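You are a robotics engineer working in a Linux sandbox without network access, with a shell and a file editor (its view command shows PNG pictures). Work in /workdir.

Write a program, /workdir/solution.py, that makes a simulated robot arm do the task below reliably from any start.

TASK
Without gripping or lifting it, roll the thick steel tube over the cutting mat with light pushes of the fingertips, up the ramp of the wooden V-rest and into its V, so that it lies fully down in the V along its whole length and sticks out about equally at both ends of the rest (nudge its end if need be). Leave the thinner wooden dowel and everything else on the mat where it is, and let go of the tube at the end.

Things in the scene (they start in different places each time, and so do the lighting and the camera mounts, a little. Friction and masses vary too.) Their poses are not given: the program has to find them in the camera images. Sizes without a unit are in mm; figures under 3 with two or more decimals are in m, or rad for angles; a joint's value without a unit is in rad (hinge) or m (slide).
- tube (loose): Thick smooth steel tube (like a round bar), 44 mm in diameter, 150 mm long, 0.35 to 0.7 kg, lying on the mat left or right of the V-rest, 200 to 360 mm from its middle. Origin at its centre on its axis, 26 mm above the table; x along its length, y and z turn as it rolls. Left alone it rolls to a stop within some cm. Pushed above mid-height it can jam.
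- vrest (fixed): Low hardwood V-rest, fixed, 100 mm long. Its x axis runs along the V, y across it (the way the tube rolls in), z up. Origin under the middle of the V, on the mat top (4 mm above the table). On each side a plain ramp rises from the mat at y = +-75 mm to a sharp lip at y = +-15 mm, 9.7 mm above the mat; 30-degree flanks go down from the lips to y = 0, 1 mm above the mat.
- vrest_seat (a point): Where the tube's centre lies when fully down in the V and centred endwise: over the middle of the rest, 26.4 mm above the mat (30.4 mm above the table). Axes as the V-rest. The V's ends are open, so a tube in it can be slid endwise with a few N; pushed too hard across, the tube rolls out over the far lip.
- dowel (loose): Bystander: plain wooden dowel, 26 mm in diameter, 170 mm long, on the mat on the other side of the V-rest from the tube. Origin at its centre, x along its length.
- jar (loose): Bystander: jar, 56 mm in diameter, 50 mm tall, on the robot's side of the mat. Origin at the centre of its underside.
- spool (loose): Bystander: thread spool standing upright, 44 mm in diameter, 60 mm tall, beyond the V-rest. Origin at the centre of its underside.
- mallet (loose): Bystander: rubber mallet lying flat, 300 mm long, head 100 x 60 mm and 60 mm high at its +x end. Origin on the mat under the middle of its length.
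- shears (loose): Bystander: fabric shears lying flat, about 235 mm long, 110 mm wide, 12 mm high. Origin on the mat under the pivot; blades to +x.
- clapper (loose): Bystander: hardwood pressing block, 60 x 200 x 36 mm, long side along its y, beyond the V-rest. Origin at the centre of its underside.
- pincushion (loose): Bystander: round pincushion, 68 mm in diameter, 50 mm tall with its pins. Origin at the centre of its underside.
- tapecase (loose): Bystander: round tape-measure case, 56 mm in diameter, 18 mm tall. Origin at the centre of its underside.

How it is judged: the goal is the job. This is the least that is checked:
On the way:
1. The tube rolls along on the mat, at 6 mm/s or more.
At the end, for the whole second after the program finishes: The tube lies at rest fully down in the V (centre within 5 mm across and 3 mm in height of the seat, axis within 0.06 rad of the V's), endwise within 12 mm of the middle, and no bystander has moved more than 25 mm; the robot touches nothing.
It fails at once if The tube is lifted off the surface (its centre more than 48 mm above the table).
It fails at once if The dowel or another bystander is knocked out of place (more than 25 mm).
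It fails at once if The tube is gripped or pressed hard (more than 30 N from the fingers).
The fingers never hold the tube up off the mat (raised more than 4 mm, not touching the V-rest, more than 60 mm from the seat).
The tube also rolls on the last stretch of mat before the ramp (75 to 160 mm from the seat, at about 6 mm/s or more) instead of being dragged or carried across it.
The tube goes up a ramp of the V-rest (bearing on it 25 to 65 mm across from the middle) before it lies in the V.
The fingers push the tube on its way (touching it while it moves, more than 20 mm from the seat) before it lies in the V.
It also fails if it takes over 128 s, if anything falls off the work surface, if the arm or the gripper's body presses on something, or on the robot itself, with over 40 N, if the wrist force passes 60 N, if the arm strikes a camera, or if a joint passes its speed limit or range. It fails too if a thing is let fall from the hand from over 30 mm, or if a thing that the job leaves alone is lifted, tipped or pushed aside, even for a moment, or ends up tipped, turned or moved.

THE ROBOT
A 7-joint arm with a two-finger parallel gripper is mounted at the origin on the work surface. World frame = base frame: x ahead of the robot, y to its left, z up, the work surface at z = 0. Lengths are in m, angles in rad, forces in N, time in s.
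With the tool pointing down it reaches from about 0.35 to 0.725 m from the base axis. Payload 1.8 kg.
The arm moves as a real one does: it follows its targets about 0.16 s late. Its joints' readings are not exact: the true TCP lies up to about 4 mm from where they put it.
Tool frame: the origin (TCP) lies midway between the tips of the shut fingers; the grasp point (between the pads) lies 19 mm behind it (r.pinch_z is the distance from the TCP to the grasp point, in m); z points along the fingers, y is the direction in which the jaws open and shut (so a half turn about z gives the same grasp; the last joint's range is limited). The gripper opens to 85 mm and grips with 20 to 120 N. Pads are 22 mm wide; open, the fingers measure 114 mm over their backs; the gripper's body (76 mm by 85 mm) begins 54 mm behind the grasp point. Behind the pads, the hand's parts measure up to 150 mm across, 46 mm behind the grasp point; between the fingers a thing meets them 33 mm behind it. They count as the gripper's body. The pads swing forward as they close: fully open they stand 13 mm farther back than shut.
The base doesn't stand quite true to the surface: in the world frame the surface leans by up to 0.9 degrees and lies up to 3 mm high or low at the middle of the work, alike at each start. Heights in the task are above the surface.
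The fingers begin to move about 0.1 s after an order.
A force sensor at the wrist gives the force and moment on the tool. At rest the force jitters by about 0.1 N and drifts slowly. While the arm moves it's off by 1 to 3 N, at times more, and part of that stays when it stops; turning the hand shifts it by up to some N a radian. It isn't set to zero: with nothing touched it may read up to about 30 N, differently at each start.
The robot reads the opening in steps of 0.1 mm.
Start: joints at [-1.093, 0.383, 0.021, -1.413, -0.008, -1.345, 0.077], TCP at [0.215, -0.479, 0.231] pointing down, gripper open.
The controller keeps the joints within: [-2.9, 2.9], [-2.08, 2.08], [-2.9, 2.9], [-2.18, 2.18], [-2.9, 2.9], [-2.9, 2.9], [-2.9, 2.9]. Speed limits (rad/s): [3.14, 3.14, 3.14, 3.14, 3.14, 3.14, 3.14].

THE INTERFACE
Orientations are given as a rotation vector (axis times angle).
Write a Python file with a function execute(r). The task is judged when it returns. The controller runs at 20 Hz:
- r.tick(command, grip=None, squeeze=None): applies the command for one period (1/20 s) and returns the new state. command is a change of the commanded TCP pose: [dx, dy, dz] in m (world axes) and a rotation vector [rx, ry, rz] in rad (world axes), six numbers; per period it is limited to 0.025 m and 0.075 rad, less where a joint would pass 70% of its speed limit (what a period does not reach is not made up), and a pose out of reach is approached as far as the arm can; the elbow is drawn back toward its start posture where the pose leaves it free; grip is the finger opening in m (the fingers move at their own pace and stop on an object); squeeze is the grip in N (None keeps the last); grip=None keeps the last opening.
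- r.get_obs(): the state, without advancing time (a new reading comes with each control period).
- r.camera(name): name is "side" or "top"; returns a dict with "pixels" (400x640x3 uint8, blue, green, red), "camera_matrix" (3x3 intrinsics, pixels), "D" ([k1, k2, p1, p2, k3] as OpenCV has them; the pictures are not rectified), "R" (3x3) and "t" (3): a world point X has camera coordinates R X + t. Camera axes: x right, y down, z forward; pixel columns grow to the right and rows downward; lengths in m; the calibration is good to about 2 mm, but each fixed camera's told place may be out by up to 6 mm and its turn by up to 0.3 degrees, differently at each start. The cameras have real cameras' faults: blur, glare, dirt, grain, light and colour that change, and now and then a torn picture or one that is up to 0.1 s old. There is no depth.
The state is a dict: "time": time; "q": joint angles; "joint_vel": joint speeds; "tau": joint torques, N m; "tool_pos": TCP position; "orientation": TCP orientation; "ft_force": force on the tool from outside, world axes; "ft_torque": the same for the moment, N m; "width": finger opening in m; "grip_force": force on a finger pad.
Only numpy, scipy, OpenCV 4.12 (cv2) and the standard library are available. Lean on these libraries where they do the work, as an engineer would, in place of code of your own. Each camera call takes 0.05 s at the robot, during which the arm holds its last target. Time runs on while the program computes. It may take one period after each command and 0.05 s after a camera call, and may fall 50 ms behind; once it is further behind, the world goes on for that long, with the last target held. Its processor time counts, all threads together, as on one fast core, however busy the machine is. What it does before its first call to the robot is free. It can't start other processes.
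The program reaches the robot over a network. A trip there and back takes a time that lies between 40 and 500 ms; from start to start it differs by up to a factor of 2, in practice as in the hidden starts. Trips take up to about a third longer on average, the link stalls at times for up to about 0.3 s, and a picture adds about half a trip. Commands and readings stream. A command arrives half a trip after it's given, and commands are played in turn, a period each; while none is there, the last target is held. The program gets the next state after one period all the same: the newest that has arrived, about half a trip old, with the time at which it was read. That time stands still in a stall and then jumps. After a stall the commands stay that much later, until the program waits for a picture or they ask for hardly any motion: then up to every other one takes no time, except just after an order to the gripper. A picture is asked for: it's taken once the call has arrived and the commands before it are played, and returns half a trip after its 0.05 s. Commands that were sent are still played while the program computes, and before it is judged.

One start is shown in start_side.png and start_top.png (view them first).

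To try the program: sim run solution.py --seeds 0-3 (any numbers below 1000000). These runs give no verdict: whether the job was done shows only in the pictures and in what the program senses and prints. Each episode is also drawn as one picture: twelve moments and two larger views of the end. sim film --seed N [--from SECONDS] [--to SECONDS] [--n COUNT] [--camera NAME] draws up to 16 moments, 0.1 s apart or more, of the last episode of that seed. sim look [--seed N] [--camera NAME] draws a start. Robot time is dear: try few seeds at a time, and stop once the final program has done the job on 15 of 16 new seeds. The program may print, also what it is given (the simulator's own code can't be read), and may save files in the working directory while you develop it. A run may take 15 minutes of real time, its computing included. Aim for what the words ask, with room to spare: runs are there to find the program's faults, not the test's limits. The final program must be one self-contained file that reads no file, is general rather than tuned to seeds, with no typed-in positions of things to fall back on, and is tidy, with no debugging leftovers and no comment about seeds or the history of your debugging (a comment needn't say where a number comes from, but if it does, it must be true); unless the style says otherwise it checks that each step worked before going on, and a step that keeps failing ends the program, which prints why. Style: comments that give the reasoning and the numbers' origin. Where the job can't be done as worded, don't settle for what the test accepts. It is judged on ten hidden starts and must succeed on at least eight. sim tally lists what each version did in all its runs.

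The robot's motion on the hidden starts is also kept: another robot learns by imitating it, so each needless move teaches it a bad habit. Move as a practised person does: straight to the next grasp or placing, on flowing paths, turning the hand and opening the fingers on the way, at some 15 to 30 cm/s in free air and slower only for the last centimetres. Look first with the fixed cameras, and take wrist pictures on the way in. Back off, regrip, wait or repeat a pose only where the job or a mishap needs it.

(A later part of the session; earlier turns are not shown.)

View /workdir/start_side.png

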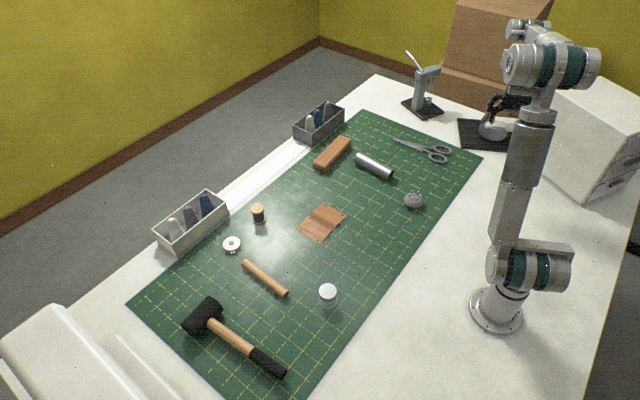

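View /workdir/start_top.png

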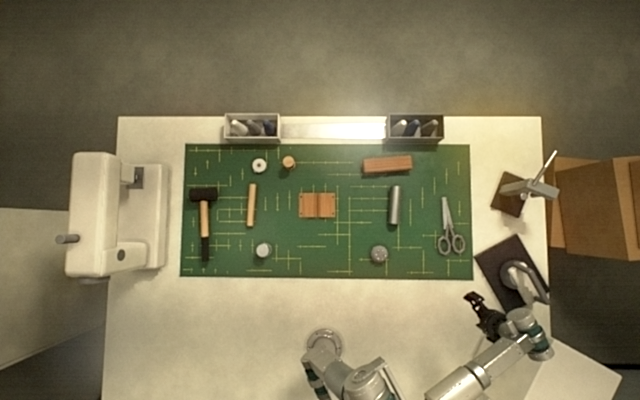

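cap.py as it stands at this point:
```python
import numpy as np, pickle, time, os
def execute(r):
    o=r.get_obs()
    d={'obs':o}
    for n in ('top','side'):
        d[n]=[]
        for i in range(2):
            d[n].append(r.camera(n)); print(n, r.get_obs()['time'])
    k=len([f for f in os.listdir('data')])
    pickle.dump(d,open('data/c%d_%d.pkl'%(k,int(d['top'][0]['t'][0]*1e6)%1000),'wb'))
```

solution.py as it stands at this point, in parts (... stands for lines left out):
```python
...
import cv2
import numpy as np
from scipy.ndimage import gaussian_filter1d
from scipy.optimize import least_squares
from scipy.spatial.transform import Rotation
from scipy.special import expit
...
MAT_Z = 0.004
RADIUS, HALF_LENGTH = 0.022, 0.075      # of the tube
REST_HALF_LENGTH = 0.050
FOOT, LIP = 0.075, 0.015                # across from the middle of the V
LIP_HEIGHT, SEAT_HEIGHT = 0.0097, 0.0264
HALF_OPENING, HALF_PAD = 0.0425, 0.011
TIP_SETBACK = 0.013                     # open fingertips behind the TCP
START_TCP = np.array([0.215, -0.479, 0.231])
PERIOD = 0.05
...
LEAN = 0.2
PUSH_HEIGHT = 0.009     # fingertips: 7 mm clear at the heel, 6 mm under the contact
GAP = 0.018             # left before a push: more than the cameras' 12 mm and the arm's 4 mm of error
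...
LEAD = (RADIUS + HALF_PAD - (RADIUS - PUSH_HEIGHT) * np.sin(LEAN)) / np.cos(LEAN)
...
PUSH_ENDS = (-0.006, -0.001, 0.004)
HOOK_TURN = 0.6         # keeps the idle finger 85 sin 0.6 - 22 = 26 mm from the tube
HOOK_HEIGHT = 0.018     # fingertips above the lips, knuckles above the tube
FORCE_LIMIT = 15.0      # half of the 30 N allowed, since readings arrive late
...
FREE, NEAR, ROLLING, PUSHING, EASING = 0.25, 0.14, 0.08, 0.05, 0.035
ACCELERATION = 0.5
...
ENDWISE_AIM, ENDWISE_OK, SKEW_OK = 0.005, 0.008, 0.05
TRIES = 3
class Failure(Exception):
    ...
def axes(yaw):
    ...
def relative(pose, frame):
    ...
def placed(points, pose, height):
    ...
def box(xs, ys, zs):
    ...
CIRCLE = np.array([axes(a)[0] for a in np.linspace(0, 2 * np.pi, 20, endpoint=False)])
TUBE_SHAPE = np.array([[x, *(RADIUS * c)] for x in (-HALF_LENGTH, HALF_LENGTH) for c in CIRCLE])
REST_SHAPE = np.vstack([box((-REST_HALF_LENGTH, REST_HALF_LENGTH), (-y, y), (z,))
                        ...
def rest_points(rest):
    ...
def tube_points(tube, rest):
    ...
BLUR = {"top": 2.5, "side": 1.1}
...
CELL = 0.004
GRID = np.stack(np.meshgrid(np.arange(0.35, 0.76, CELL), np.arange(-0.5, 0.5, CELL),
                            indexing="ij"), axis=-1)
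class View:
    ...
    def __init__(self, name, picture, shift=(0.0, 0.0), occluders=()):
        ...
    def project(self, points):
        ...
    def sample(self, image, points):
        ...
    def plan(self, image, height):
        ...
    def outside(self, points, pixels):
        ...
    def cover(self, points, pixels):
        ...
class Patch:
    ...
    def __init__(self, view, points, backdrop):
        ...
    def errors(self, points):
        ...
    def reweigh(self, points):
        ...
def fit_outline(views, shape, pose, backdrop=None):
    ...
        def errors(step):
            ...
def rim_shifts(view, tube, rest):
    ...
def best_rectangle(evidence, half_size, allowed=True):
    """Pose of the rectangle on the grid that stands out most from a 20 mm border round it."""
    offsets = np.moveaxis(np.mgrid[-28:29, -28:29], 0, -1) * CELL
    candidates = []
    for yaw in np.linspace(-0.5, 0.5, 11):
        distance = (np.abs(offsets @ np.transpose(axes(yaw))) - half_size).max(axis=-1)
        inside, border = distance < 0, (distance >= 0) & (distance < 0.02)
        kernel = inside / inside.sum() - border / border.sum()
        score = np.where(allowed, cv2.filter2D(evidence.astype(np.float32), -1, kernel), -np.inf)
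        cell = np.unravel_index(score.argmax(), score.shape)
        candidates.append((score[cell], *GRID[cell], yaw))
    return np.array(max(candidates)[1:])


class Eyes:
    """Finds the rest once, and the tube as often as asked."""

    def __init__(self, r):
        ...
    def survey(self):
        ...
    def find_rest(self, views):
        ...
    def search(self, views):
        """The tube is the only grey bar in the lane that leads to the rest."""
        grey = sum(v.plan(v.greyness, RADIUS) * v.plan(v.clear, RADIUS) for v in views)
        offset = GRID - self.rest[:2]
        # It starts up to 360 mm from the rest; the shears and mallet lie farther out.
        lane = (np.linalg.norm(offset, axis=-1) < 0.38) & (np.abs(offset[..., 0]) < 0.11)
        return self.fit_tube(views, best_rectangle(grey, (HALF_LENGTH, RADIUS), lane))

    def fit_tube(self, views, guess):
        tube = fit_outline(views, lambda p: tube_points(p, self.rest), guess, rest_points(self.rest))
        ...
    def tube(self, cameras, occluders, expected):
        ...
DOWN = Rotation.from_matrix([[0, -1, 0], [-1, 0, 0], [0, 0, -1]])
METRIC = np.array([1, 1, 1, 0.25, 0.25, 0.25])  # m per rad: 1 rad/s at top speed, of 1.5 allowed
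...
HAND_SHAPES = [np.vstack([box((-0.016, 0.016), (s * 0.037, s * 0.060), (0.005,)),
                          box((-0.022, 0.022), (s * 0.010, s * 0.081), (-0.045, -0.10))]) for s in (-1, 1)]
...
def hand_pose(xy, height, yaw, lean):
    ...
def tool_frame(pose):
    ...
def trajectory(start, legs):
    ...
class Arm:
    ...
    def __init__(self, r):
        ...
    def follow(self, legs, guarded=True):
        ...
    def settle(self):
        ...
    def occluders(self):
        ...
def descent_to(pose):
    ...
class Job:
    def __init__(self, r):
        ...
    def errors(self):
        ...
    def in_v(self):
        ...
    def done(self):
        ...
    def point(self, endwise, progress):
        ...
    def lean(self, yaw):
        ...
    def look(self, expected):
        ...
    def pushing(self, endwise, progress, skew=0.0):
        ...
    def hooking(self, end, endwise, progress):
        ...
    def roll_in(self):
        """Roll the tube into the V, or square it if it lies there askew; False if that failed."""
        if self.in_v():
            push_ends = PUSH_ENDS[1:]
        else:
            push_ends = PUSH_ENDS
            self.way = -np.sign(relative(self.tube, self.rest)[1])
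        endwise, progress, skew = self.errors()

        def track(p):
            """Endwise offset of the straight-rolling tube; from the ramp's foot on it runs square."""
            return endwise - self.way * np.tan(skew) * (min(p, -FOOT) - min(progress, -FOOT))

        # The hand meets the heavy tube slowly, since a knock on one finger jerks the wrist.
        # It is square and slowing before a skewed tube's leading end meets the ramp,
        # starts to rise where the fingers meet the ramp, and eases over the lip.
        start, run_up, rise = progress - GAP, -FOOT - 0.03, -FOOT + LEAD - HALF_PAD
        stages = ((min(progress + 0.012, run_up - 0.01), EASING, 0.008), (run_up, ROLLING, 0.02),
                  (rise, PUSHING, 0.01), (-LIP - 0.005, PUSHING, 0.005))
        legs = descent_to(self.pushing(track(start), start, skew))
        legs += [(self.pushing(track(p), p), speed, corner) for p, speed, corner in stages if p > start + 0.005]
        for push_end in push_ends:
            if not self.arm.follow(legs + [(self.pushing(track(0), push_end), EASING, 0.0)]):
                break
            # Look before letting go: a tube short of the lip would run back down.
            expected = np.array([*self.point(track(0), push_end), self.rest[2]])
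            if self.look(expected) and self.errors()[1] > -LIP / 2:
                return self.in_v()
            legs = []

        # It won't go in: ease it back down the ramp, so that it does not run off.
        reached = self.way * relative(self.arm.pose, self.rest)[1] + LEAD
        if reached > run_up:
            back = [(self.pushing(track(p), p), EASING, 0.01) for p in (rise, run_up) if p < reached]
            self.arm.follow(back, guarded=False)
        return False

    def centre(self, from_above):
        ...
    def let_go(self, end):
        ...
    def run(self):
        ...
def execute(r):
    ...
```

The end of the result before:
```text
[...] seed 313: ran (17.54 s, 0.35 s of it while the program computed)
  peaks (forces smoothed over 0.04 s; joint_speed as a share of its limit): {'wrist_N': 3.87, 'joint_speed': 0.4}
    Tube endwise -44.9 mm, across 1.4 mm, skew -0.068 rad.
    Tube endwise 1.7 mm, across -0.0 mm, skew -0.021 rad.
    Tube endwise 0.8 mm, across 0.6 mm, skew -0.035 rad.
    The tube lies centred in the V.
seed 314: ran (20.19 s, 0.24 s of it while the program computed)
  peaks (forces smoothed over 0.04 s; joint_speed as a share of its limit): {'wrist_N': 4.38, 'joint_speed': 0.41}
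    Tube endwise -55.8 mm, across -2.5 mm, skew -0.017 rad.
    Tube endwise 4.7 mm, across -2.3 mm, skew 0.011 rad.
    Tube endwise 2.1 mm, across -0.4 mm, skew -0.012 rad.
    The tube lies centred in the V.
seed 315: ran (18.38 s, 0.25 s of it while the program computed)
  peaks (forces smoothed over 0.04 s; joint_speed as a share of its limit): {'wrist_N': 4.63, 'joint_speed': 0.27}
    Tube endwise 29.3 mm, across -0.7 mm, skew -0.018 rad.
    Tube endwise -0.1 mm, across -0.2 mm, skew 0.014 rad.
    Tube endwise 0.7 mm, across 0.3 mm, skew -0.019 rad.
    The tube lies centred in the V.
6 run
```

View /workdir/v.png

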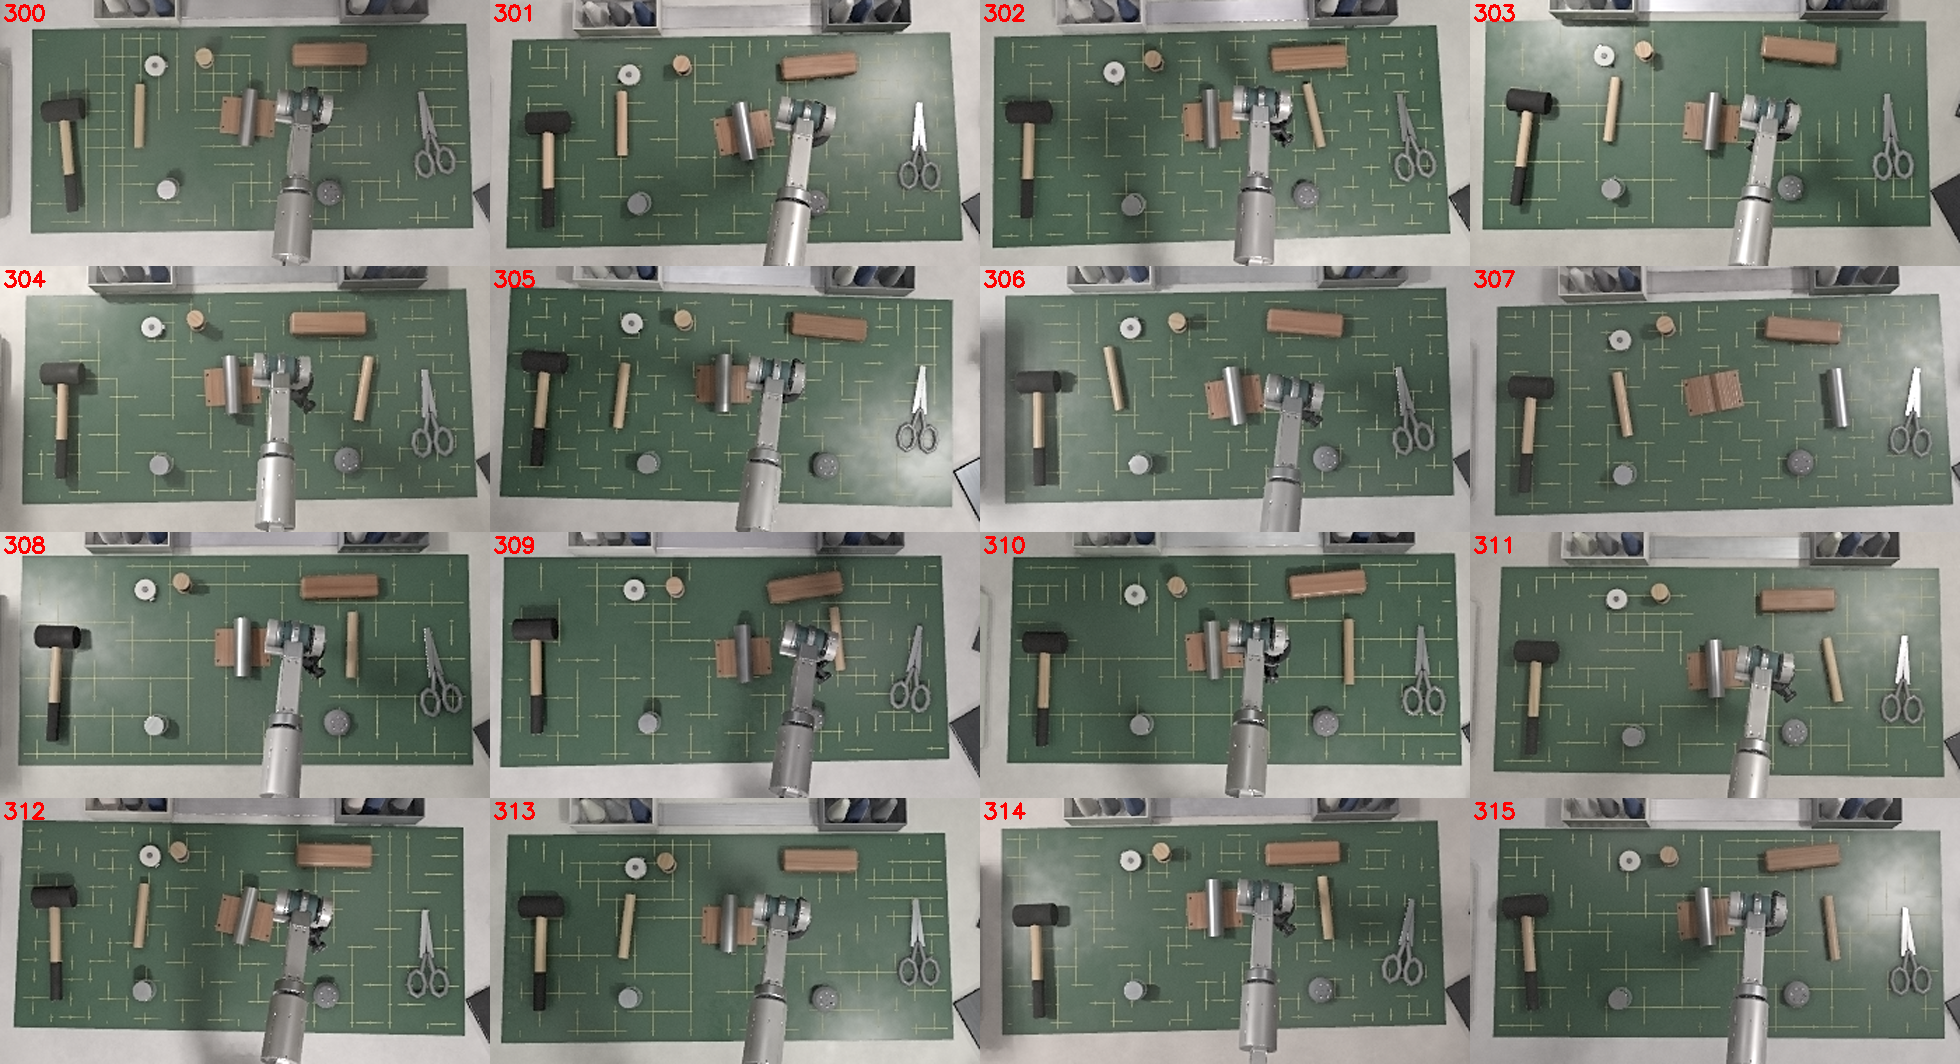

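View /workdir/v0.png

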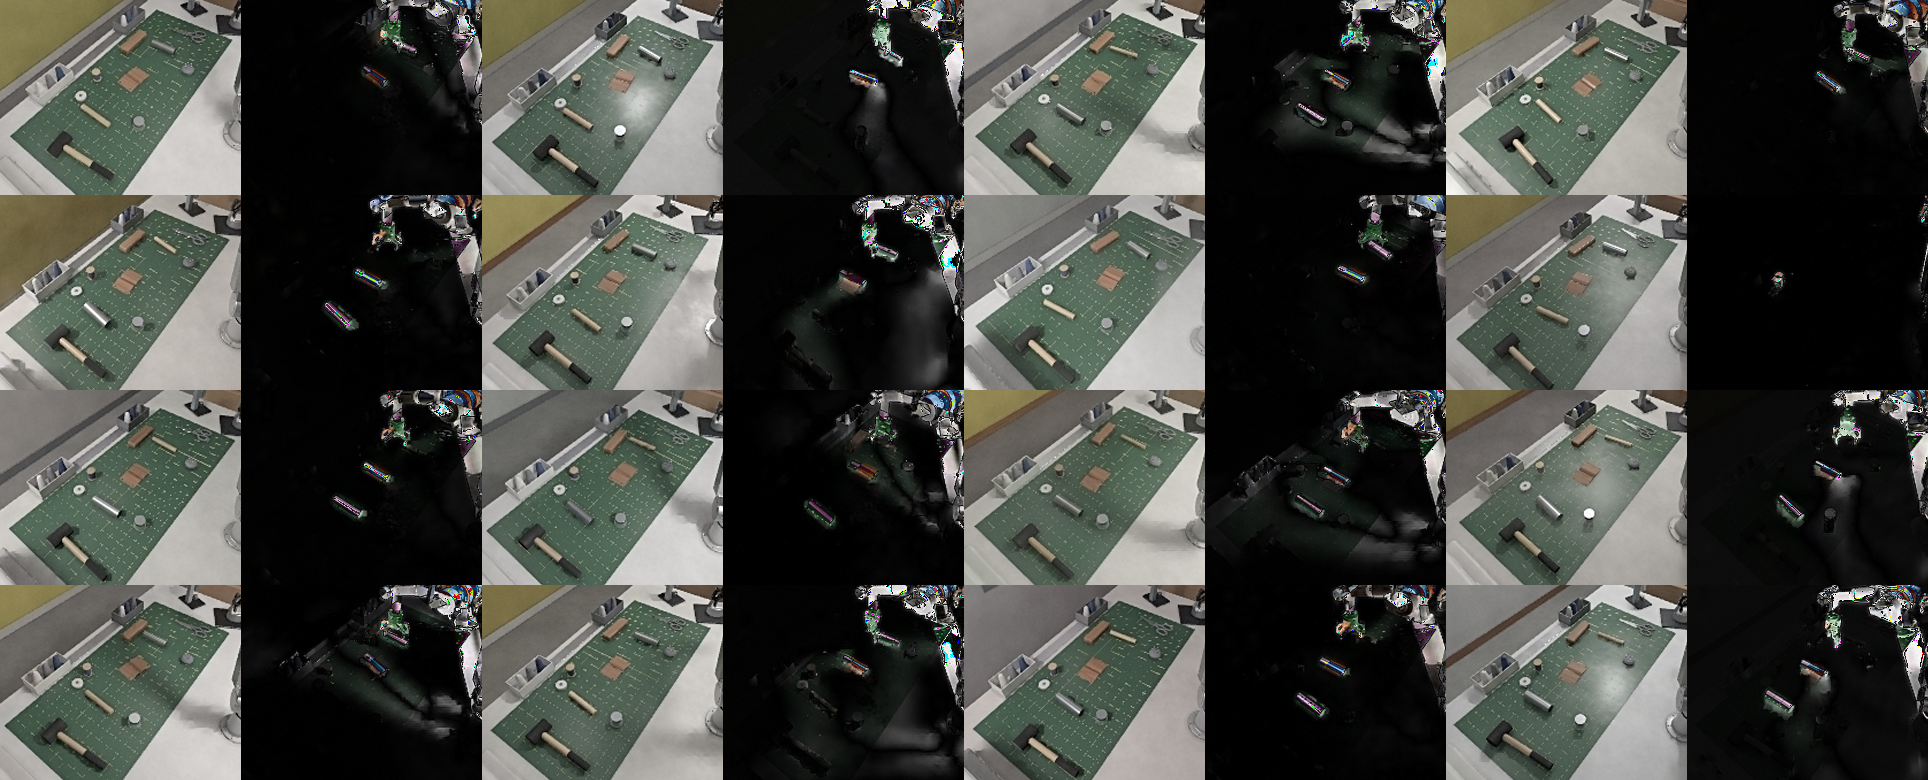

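```bash
cd /workdir; sim run cap.py --seeds 307 | head -1; cat > d307.py <<'E'
from solution import *
import pickle,glob,os
np.set_printoptions(precision=2,suppress=True,linewidth=200)
f=sorted(glob.glob('data/c*.pkl'),key=os.path.getmtime)[-1];d=pickle.load(open(f,'rb'));print(f)
class R:
    def camera(s,n): return d[n][0]
e=Eyes(R());t=e.survey();print(e.rest,t)
V=[View(n,d[n][0],e.shifts[n]) for n in('top','side')]
rows=[np.hstack([v.plan(v.picture['pixels'],RADIUS)[::-1,::-1],np.dstack([v.plan(v.greyness,RADIUS)[::-1,::-1]*255]*3).astype(np.uint8)]) for v in V]
cv2.imwrite('v.png',cv2.resize(np.vstack(rows),None,fx=3.6,fy=3.6))
E
python3 d307.py
```

View /workdir/v.png

```text
seed 307: ran (2.71 s)
data/c22_343.pkl
[0.58 0.02 0.16] [ 0.71  0.27 -0.12]
```

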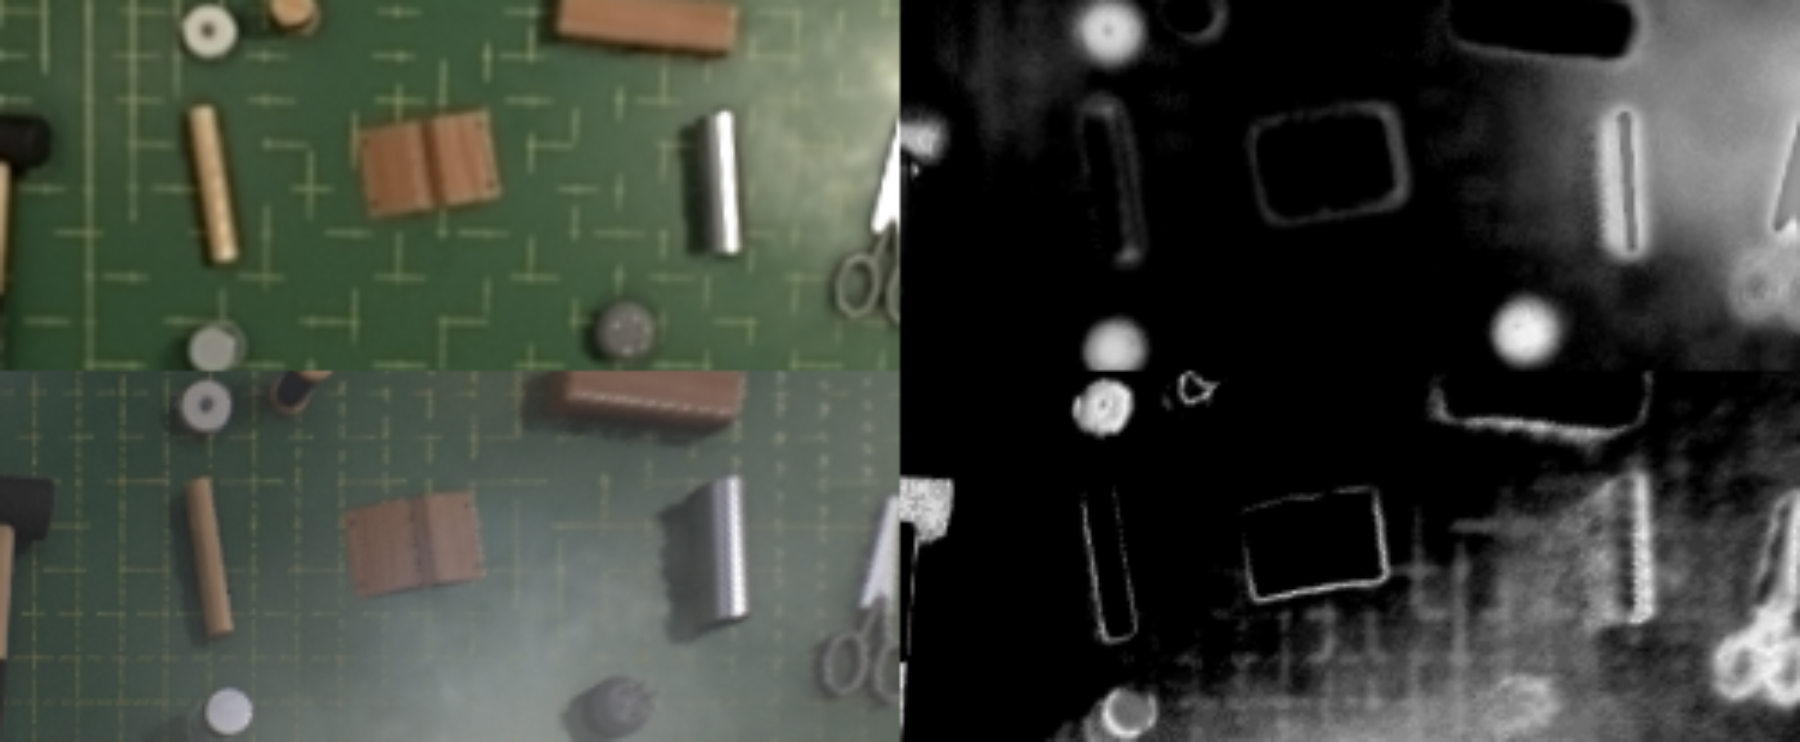

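```bash
cd /workdir; cat > marg.py <<'E'
from solution import *
import pickle,glob
np.set_printoptions(precision=2,suppress=True,linewidth=200)
L=pickle.load(open('data/looks2.pkl','rb'));del L[11]
for f in glob.glob('data/c*.pkl'):
    d=pickle.load(open(f,'rb'));L[f[5:]]={n:d[n][0] for n in('top','side')}
def scores(ev,thirds):
    off=np.moveaxis(np.mgrid[-28:29,-28:29],0,-1)*CELL;best=np.full(ev.shape,-9.)
    for yaw in np.linspace(-.5,.5,11):
        loc=off@np.transpose(axes(yaw));dist=(abs(loc)-(HALF_LENGTH,RADIUS)).max(-1);i,b=dist<0,(dist>=0)&(dist<.02)
        part=np.digitize(loc[...,0],[-.025,.025]) if thirds else 0*i
        best=np.maximum(best,np.min([cv2.filter2D(ev.astype(np.float32),-1,(i&(part==k))/(i&(part==k)).sum()-(b&(part==k))/(b&(part==k)).sum()) for k in np.unique(part)],0))
    return best
o={}
for s,c in L.items():
    e=Eyes(None);e.find_rest([View(n,c[n]) for n in c]);V=[View(n,c[n],e.shifts[n]) for n in c]
    t=e.search(V) if 'c22' not in str(s) else np.array([.555,-.305,0])
    off=GRID-e.rest[:2];lane=(np.linalg.norm(off,axis=-1)<.38)&(abs(off[...,0])<.11);dd=abs(GRID-t[:2])
    g=[v.plan(v.greyness,RADIUS) for v in V]
    st=[]
    for v in V:
        y=np.log(v.plan(v.brightness,RADIUS)+20);y=cv2.blur(y,(1,7));st.append(np.minimum(cv2.blur(abs(np.gradient(y,axis=1)),(3,1))/.1,1))
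    row=[]
    for ev,th in((sum(g),0),(sum(g),1),(sum(a*(.5+b) for a,b in zip(g,st)),1),(sum(a*b for a,b in zip(g,st)),1)):
        S=scores(ev,th);row.append(S[lane&((dd[...,1]>.02)|(dd[...,0]>.04))].max()/S[(dd[...,1]<.012)&(dd[...,0]<.02)].max());row.append(S[lane&((dd[...,1]>.06)|(dd[...,0]>.09))].max()/S[(dd[...,1]<.012)&(dd[...,0]<.02)].max())
    o[s]=row
a=np.array(list(o.values()));print(np.percentile(a,[50,90,97,100],axis=0))
for s in o:
    if max(o[s][2:])>.75 or 'c22' in str(s):print(s,np.array(o[s]))
E
python3 marg.py
```

```text
[[0.71 0.36 0.48 0.2  0.42 0.16 0.39 0.14]
 [0.77 0.6  0.79 0.52 0.58 0.38 0.5  0.32]
 [0.83 0.7  0.84 0.71 0.65 0.5  0.6  0.42]
 [1.23 1.23 1.31 0.79 0.74 0.58 0.67 0.51]]
6 [0.83 0.33 0.9  0.13 0.67 0.08 0.58 0.07]
18 [0.78 0.31 0.8  0.08 0.52 0.07 0.45 0.07]
26 [0.74 0.33 0.79 0.1  0.57 0.09 0.47 0.08]
30 [0.74 0.3  0.79 0.18 0.59 0.14 0.5  0.13]
38 [0.7  0.27 0.75 0.18 0.45 0.11 0.3  0.08]
41 [0.81 0.56 0.79 0.72 0.57 0.44 0.52 0.42]
51 [0.72 0.7  0.76 0.74 0.6  0.58 0.45 0.45]
58 [0.86 0.29 0.84 0.16 0.74 0.1  0.63 0.08]
64 [0.71 0.68 0.76 0.73 0.54 0.5  0.43 0.4 ]
65 [0.82 0.32 0.86 0.2  0.64 0.2  0.53 0.25]
82 [0.84 0.42 0.84 0.26 0.56 0.12 0.48 0.08]
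100 [0.72 0.65 0.8  0.67 0.63 0.55 0.59 0.51]
102 [0.78 0.31 0.79 0.21 0.71 0.08 0.67 0.03]
c22_343.pkl [1.23 1.23 1.31 0.79 0.52 0.23 0.44 0.15]
c5_115.pkl [0.78 0.3  0.84 0.08 0.54 0.07 0.45 0.07]
```

```bash
cd /workdir; python3 - <<'E'
s=open('/workdir/solution.py').read()
def R(a,b):
    global s
    assert a in s,a
    s=s.replace(a,b,1)
def B(a,b,c):
    global s
    i=s.index(a);j=s.index(b,i) if b else len(s);s=s[:i]+c+s[j:]
B('    """Pose of the rectangle on the grid',"        cell = np.unravel",'''    """Pose of the rectangle on the grid that stands out most from a 20 mm border round it.

    It is scored by its weakest third, so that a round thing cannot pass for a bar.
    """
    offsets = np.moveaxis(np.mgrid[-28:29, -28:29], 0, -1) * CELL
    candidates = []
    for yaw in np.linspace(-0.5, 0.5, 11):
        local = offsets @ np.transpose(axes(yaw))
        distance = (np.abs(local) - half_size).max(axis=-1)
        third = np.digitize(local[..., 0], [-half_size[0] / 3, half_size[0] / 3])
        scores = []
        for k in range(3):
            inside, border = (third == k) & (distance < 0), (third == k) & (distance >= 0) & (distance < 0.02)
            kernel = inside / inside.sum() - border / border.sum()
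            scores.append(cv2.filter2D(evidence.astype(np.float32), -1, kernel))
        score = np.where(allowed, np.min(scores, axis=0), -np.inf)
''')
B('        """The tube is the only grey bar',"        offset = GRID",'''        """The tube is the only grey bar in the lane that leads to the rest."""
        grey = 0.0
        for view in views:
            # Glare greys the mat too, but only the steel has lengthwise streaks of light
            # and shade. A tenth of a change in brightness per cell counts in full.
            light = cv2.blur(np.log(view.plan(view.brightness, RADIUS) + 20), (1, 7))
            streaks = np.minimum(cv2.blur(np.abs(np.gradient(light, axis=1)), (3, 1)) / 0.1, 1)
            grey = grey + streaks * view.plan(view.greyness, RADIUS) * view.plan(view.clear, RADIUS)
''')
R("A tenth of a change in brightness per cell counts in full.","A 10% change in brightness from cell to cell counts in full.")
R('''        # The hand meets the heavy''','''        if abs(track(0)) > REST_HALF_LENGTH + HALF_LENGTH - 0.02:
            raise Failure("rolled straight ahead, the tube would miss the rest")

        # The hand meets the heavy''')
open('/workdir/solution.py','w').write(s)
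s=open('/workdir/joint.py').read()
E
cp solution.py new.py; cat > j3.py <<'E'
from solution import *
import pickle,glob,time
L=pickle.load(open('data/looks2.pkl','rb'));del L[11]
for f in glob.glob('data/c*.pkl'):
    d=pickle.load(open(f,'rb'));L[f[5:]]={n:d[n][0] for n in('top','side')}
old={int(r[0]):r[1:4] for r in np.load('j1.npy')};ims=[];D=[]
for s,c in L.items():
    class R:
        def camera(s,n): return c[n]
    t0=time.process_time();e=Eyes(R())
    try:t=e.survey()
    except Failure as f:print(s,f);continue
    dt=time.process_time()-t0
    if s in old:D.append(t*1e3-old[s])
    else:
        print(s,t.round(3),round(dt,2))
        for n in c:
            v=View(n,c[n],e.shifts[n]);uv=v.project(tube_points(t,e.rest));k=(uv.mean(0)-36).astype(int);im=cv2.resize(v.picture['pixels'][k[1]:k[1]+72,k[0]:k[0]+72],None,fx=3,fy=3)
            cv2.polylines(im,[cv2.convexHull(((uv-k+.5)*3-.5).round().astype(np.int32))],True,(255,0,255));cv2.putText(im,s[:3],(2,14),0,.5,(0,0,255));ims.append(im)
print(len(D),abs(np.array(D)).max(0))
cv2.imwrite('v.png',np.vstack([np.hstack(ims[i:i+6]) for i in range(0,18,6)]))
E
python3 j3.py; awk 'length>120' solution.py
```

View /workdir/v.png

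```text
c7_655.pkl [0.584 0.307 0.106] 0.82
c0_988.pkl [ 0.586 -0.31  -0.083] 0.57
c22_343.pkl [ 0.555 -0.305  0.062] 0.6
c4_49.pkl [ 0.547  0.305 -0.09 ] 0.74
c6_715.pkl [0.581 0.312 0.036] 0.61
c3_933.pkl [ 0.572 -0.252  0.045] 0.64
c1_750.pkl [ 0.569 -0.305 -0.023] 0.59
c2_101.pkl [ 0.564 -0.268 -0.125] 0.55
c5_115.pkl [0.598 0.288 0.013] 0.64
99 [0.58538996 0.30425201 4.55827074]
```

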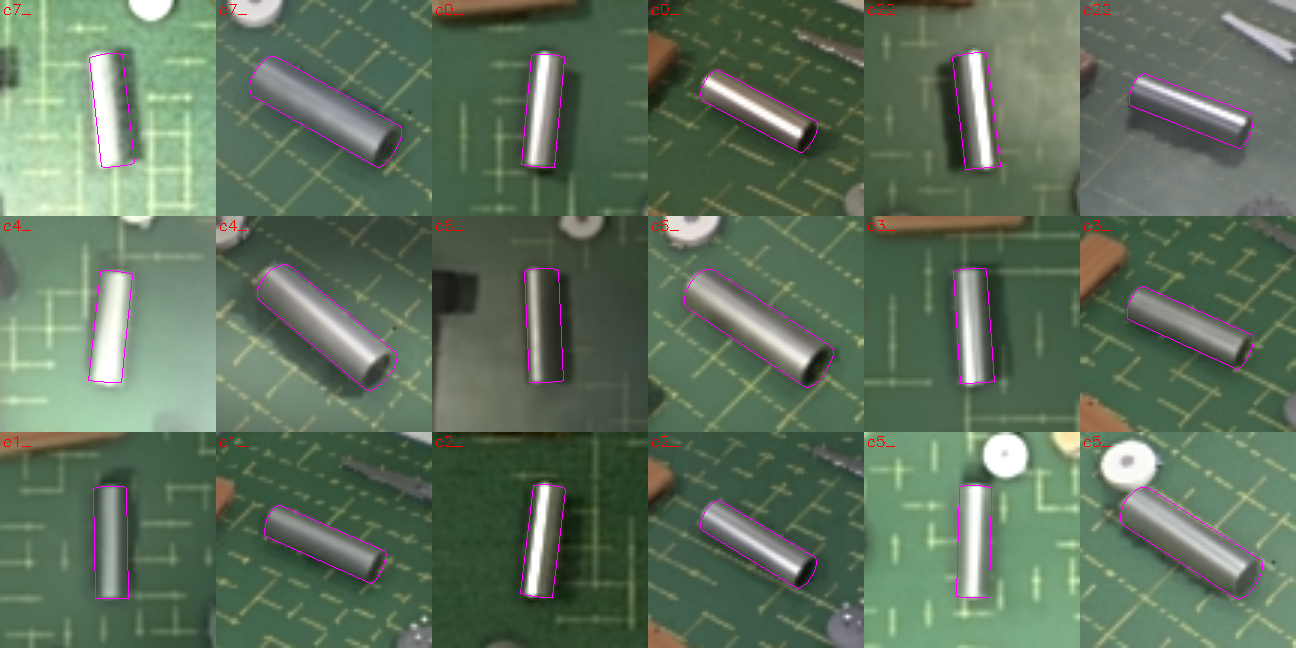

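```bash
cd /workdir; for b in 307 400-403 404-407; do sim run solution.py --seeds $b | grep -v -e drawn -e printed | sed 's/(forces.*limit)//'; done
```

```text
seed 307: ran (19.07 s, 0.45 s of it while the program computed)
  peaks : {'wrist_N': 4.11, 'joint_speed': 0.52}
    Tube endwise -59.4 mm, across -0.6 mm, skew -0.047 rad.
    Tube endwise 1.2 mm, across -0.9 mm, skew -0.031 rad.
    Tube endwise 1.4 mm, across -0.6 mm, skew -0.036 rad.
    The tube lies centred in the V.
1 run
seed 400: ran (15.48 s, 0.32 s of it while the program computed)
  peaks : {'wrist_N': 2.7, 'joint_speed': 0.37}
    Tube endwise -4.6 mm, across 1.7 mm, skew -0.018 rad.
    Tube endwise -4.9 mm, across 0.1 mm, skew -0.021 rad.
    The tube lies centred in the V.
seed 401: ran (19.77 s, 0.4 s of it while the program computed)
  peaks : {'wrist_N': 4.91, 'joint_speed': 0.38}
    Tube endwise 41.9 mm, across -0.3 mm, skew -0.025 rad.
    Tube endwise -0.0 mm, across -1.0 mm, skew -0.011 rad.
    Tube endwise -0.1 mm, across 0.0 mm, skew -0.004 rad.
    The tube lies centred in the V.
seed 402: ran (16.24 s, 0.4 s of it while the program computed)
  peaks : {'wrist_N': 3.25, 'joint_speed': 0.36}
    Tube endwise 4.0 mm, across -0.0 mm, skew 0.005 rad.
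    Tube endwise 3.1 mm, across 0.2 mm, skew -0.004 rad.
    The tube lies centred in the V.
seed 403: ran (20.33 s, 0.37 s of it while the program computed)
  peaks : {'wrist_N': 3.23, 'joint_speed': 0.27}
    Tube endwise 53.6 mm, across -2.6 mm, skew -0.015 rad.
    Tube endwise 1.6 mm, across -1.9 mm, skew 0.023 rad.
    Tube endwise 1.9 mm, across -0.2 mm, skew -0.010 rad.
    The tube lies centred in the V.
4 run
seed 404: ran (15.86 s, 0.46 s of it while the program computed)
  peaks : {'wrist_N': 3.47, 'joint_speed': 0.36}
    Tube endwise 2.5 mm, across -2.8 mm, skew 0.012 rad.
    Tube endwise 3.7 mm, across 0.1 mm, skew -0.009 rad.
    The tube lies centred in the V.
seed 405: ran (17.04 s, 0.37 s of it while the program computed)
  peaks : {'wrist_N': 2.96, 'joint_speed': 0.28}
    Tube endwise 1.1 mm, across -3.3 mm, skew -0.007 rad.
    Tube endwise 1.6 mm, across -1.8 mm, skew -0.014 rad.
    The tube lies centred in the V.
seed 406: ran (21.32 s, 0.45 s of it while the program computed)
  peaks : {'wrist_N': 2.98, 'joint_speed': 0.32}
    Tube endwise 70.4 mm, across 0.0 mm, skew -0.110 rad.
    Tube endwise 4.2 mm, across -2.2 mm, skew -0.018 rad.
    Tube endwise 5.2 mm, across 0.0 mm, skew -0.014 rad.
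    The tube lies centred in the V.
seed 407: ran (21.22 s, 0.37 s of it while the program computed)
  peaks : {'wrist_N': 3.42, 'joint_speed': 0.29}
    Tube endwise 7.6 mm, across -4.1 mm, skew -0.014 rad.
    Tube endwise 5.1 mm, across -3.2 mm, skew -0.004 rad.
    Tube endwise 0.0 mm, across -3.1 mm, skew 0.010 rad.
    Tube endwise -0.0 mm, across -2.1 mm, skew -0.028 rad.
    The tube lies centred in the V.
4 run
```

```bash
cd /workdir; for b in 408-411 412-415; do sim run solution.py --seeds $b | grep -v -e drawn -e printed | sed 's/(forces.*limit)//'; done
python3 - <<'E'
import cv2,glob,numpy as np
T=[];U=[]
for s in range(400,416):
    im=cv2.imread(glob.glob(f'pics/film_*_{s}.png')[0]);t=cv2.resize(im[810:1000,125:475],None,fx=1.4,fy=1.4,interpolation=2);cv2.putText(t,str(s),(3,20),0,.7,(0,0,255),2);T.append(t)
    a=cv2.resize(im[45:215,30:240],None,fx=1.15,fy=1.15,interpolation=2);b=cv2.resize(im[495:665,930:1140],None,fx=1.15,fy=1.15,interpolation=2);U.append(np.hstack([a,cv2.convertScaleAbs(cv2.absdiff(a,b),alpha=2.5)]))
for n,X in(('v.png',T),('v0.png',U)):cv2.imwrite(n,np.vstack([np.hstack(X[i:i+4]) for i in range(0,16,4)]))
E
cmp solution.py new.py; sim tally | tail -15
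```

View /workdir/v.png

View /workdir/v0.png

```text
seed 408: ran (19.51 s, 0.5 s of it while the program computed)
  peaks : {'wrist_N': 4.02, 'joint_speed': 0.3}
    Tube endwise 36.1 mm, across -4.0 mm, skew 0.044 rad.
    Tube endwise 1.1 mm, across -0.7 mm, skew -0.025 rad.
    Tube endwise 2.9 mm, across 0.4 mm, skew -0.017 rad.
    The tube lies centred in the V.
seed 409: ran (17.39 s, 0.41 s of it while the program computed)
  peaks : {'wrist_N': 4.77, 'joint_speed': 0.28}
    Tube endwise -15.0 mm, across -0.9 mm, skew -0.006 rad.
    Tube endwise -2.0 mm, across -0.4 mm, skew -0.002 rad.
    Tube endwise -1.4 mm, across -0.2 mm, skew -0.019 rad.
    The tube lies centred in the V.
seed 410: ran (19.78 s, 0.33 s of it while the program computed)
  peaks : {'wrist_N': 3.02, 'joint_speed': 0.28}
    Tube endwise -12.4 mm, across -3.3 mm, skew -0.004 rad.
    Tube endwise 2.4 mm, across -2.4 mm, skew 0.034 rad.
    Tube endwise 1.7 mm, across -0.0 mm, skew -0.012 rad.
    The tube lies centred in the V.
seed 411: ran (14.42 s, 0.38 s of it while the program computed)
  peaks : {'wrist_N': 4.3, 'joint_speed': 0.48}
    Tube endwise 0.1 mm, across -0.8 mm, skew -0.011 rad.
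    Tube endwise -1.7 mm, across 0.4 mm, skew -0.015 rad.
    The tube lies centred in the V.
4 run
seed 412: ran (20.34 s, 0.48 s of it while the program computed)
  peaks : {'wrist_N': 3.05, 'joint_speed': 0.43}
    Tube endwise 46.7 mm, across -1.8 mm, skew 0.037 rad.
    Tube endwise -0.4 mm, across -0.5 mm, skew -0.010 rad.
    Tube endwise 1.5 mm, across -0.2 mm, skew -0.010 rad.
    The tube lies centred in the V.
seed 413: ran (20.24 s, 0.51 s of it while the program computed)
  peaks : {'wrist_N': 3.55, 'joint_speed': 0.36}
    Tube endwise 51.3 mm, across -3.2 mm, skew -0.065 rad.
    Tube endwise 1.9 mm, across 0.1 mm, skew -0.024 rad.
    Tube endwise 1.9 mm, across 0.8 mm, skew -0.016 rad.
    The tube lies centred in the V.
seed 414: ran (17.6 s, 0.4 s of it while the program computed)
  peaks : {'wrist_N': 3.41, 'joint_speed': 0.5}
    Tube endwise -0.0 mm, across -4.6 mm, skew -0.032 rad.
    Tube endwise 1.7 mm, across 0.9 mm, skew -0.011 rad.
    The tube lies centred in the V.
seed 415: ran (15.79 s, 0.38 s of it while the program computed)
  peaks : {'wrist_N': 4.02, 'joint_speed': 0.25}
    Tube endwise -4.4 mm, across -2.0 mm, skew -0.011 rad.
    Tube endwise -7.7 mm, across 0.6 mm, skew -0.018 rad.
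    The tube lies centred in the V.
4 run
versions 1-2: 9 runs
version 3, t.py: 1 runs, on seeds 3; peak wrist force 13 N, highest fall 0 mm, largest shift of a thing to be left alone 1 mm
version 4, t.py: 2 runs, on seeds 0-1; peak wrist force 6 N, highest fall 1 mm, largest shift of a thing to be left alone 0 mm
version 5, t.py: 2 runs, on seeds 3,5; peak wrist force 4 N, highest fall 0 mm, largest shift of a thing to be left alone 0 mm
version 6, t.py: 4 runs, on seeds 11,70,97-98; peak wrist force 4 N, highest fall 0 mm, largest shift of a thing to be left alone 0 mm
version 7, ta.py: 1 runs, on seeds 103; peak wrist force 4 N, highest fall 0 mm, largest shift of a thing to be left alone 0 mm
version 8, tb.py: 1 runs, on seeds 102; peak wrist force 42 N, highest fall 4 mm, largest shift of a thing to be left alone 7 mm
version 9, ta.py: 1 runs, on seeds 103; peak wrist force 4 N, highest fall 0 mm, largest shift of a thing to be left alone 0 mm
version 10, tb.py: 1 runs, on seeds 102; peak wrist force 3 N, highest fall 0 mm, largest shift of a thing to be left alone 0 mm
version 11, solution.py: 10 runs, on seeds 200-209; peak wrist force 5 N, highest fall 1 mm, largest shift of a thing to be left alone 0 mm
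version 12, t.py: 1 runs, on seeds 208; peak wrist force 5 N, highest fall 0 mm, largest shift of a thing to be left alone 0 mm
version 13, solution.py: 17 runs, on seeds 208,300-315; peak wrist force 6 N, highest fall 1 mm, largest shift of a thing to be left alone 28 mm
version 14, solution.py as it stands: 17 runs, on seeds 307,400-415; peak wrist force 5 N, highest fall 1 mm, largest shift of a thing to be left alone 0 mm
```

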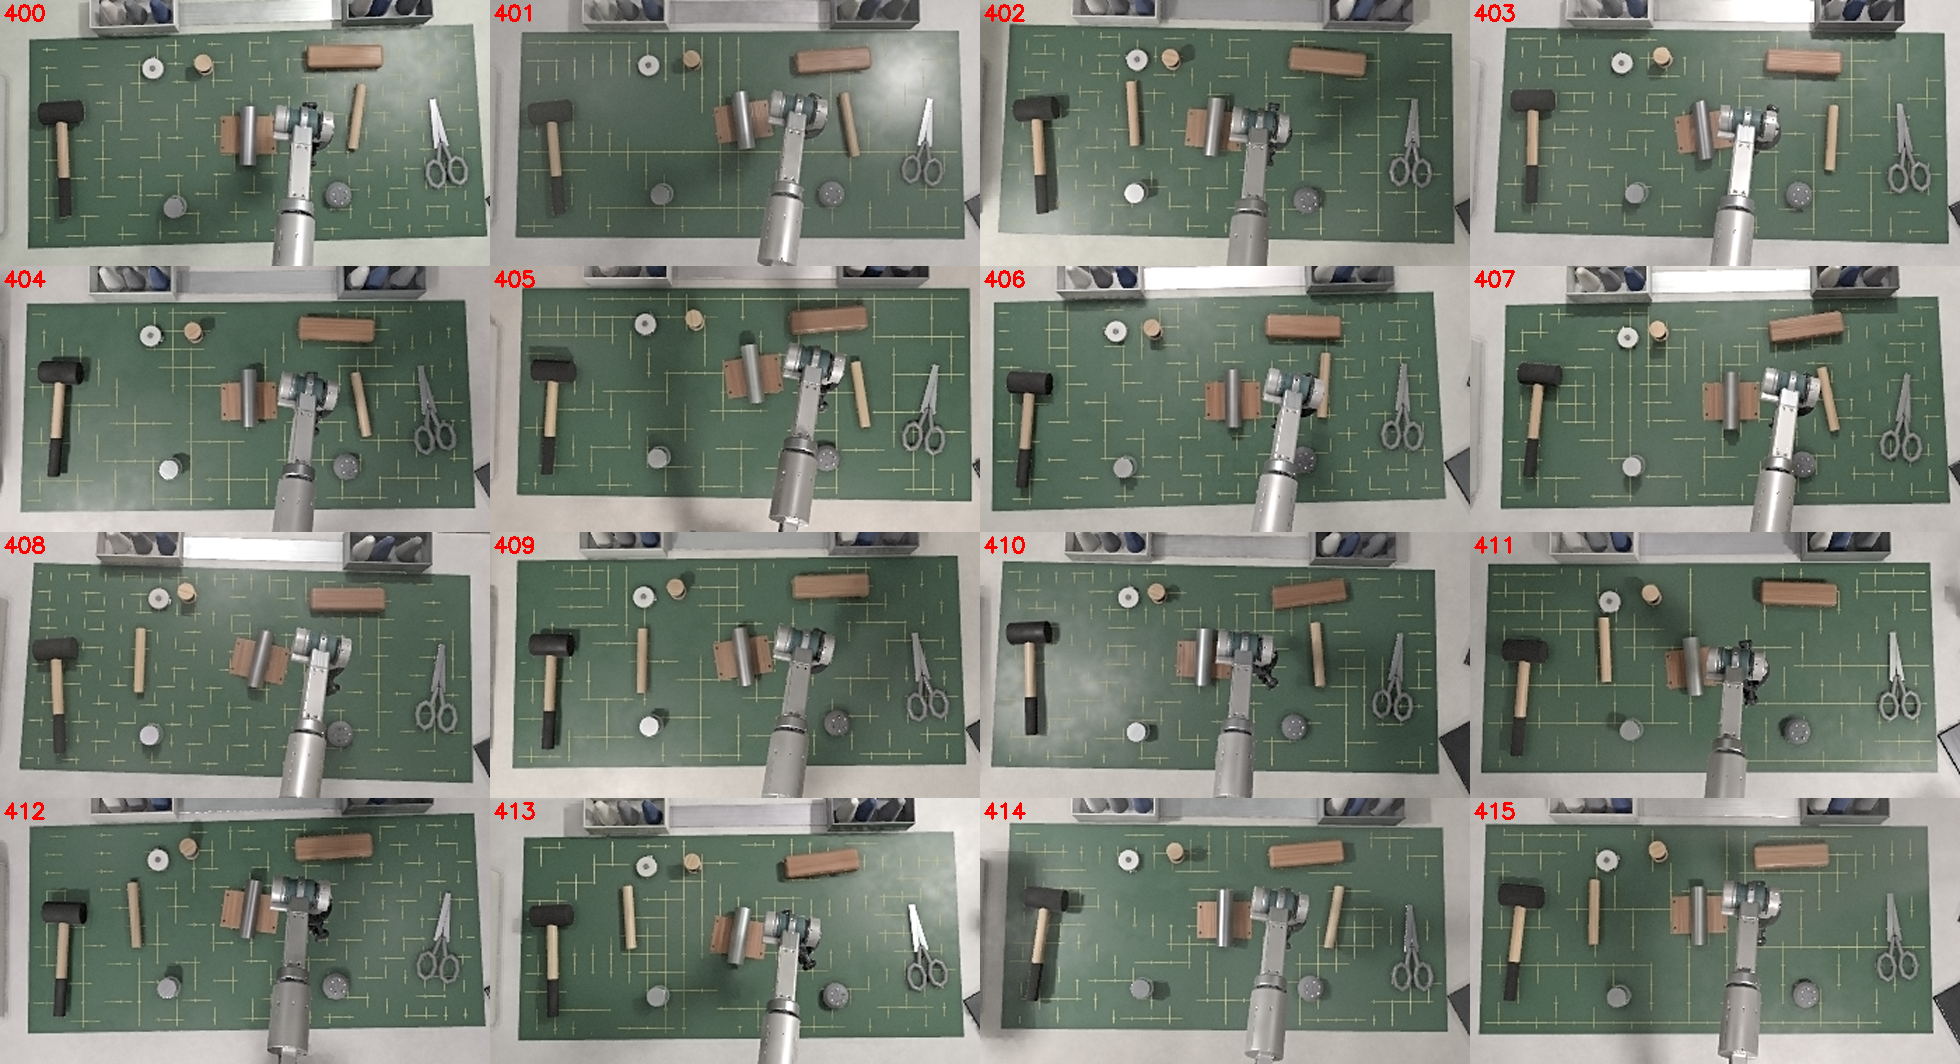

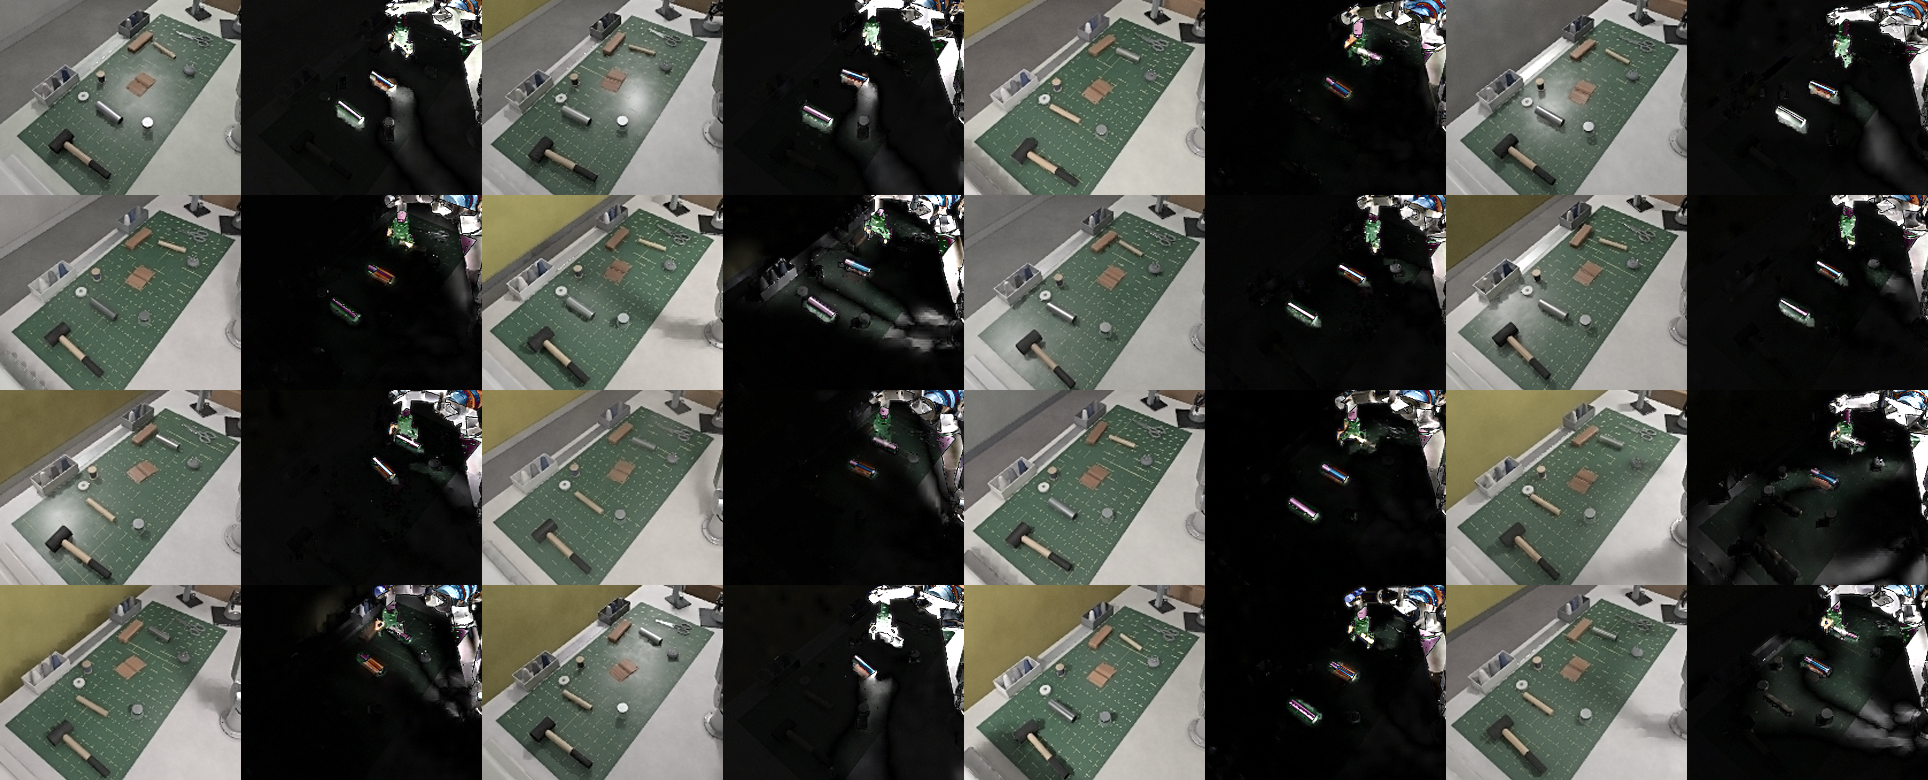

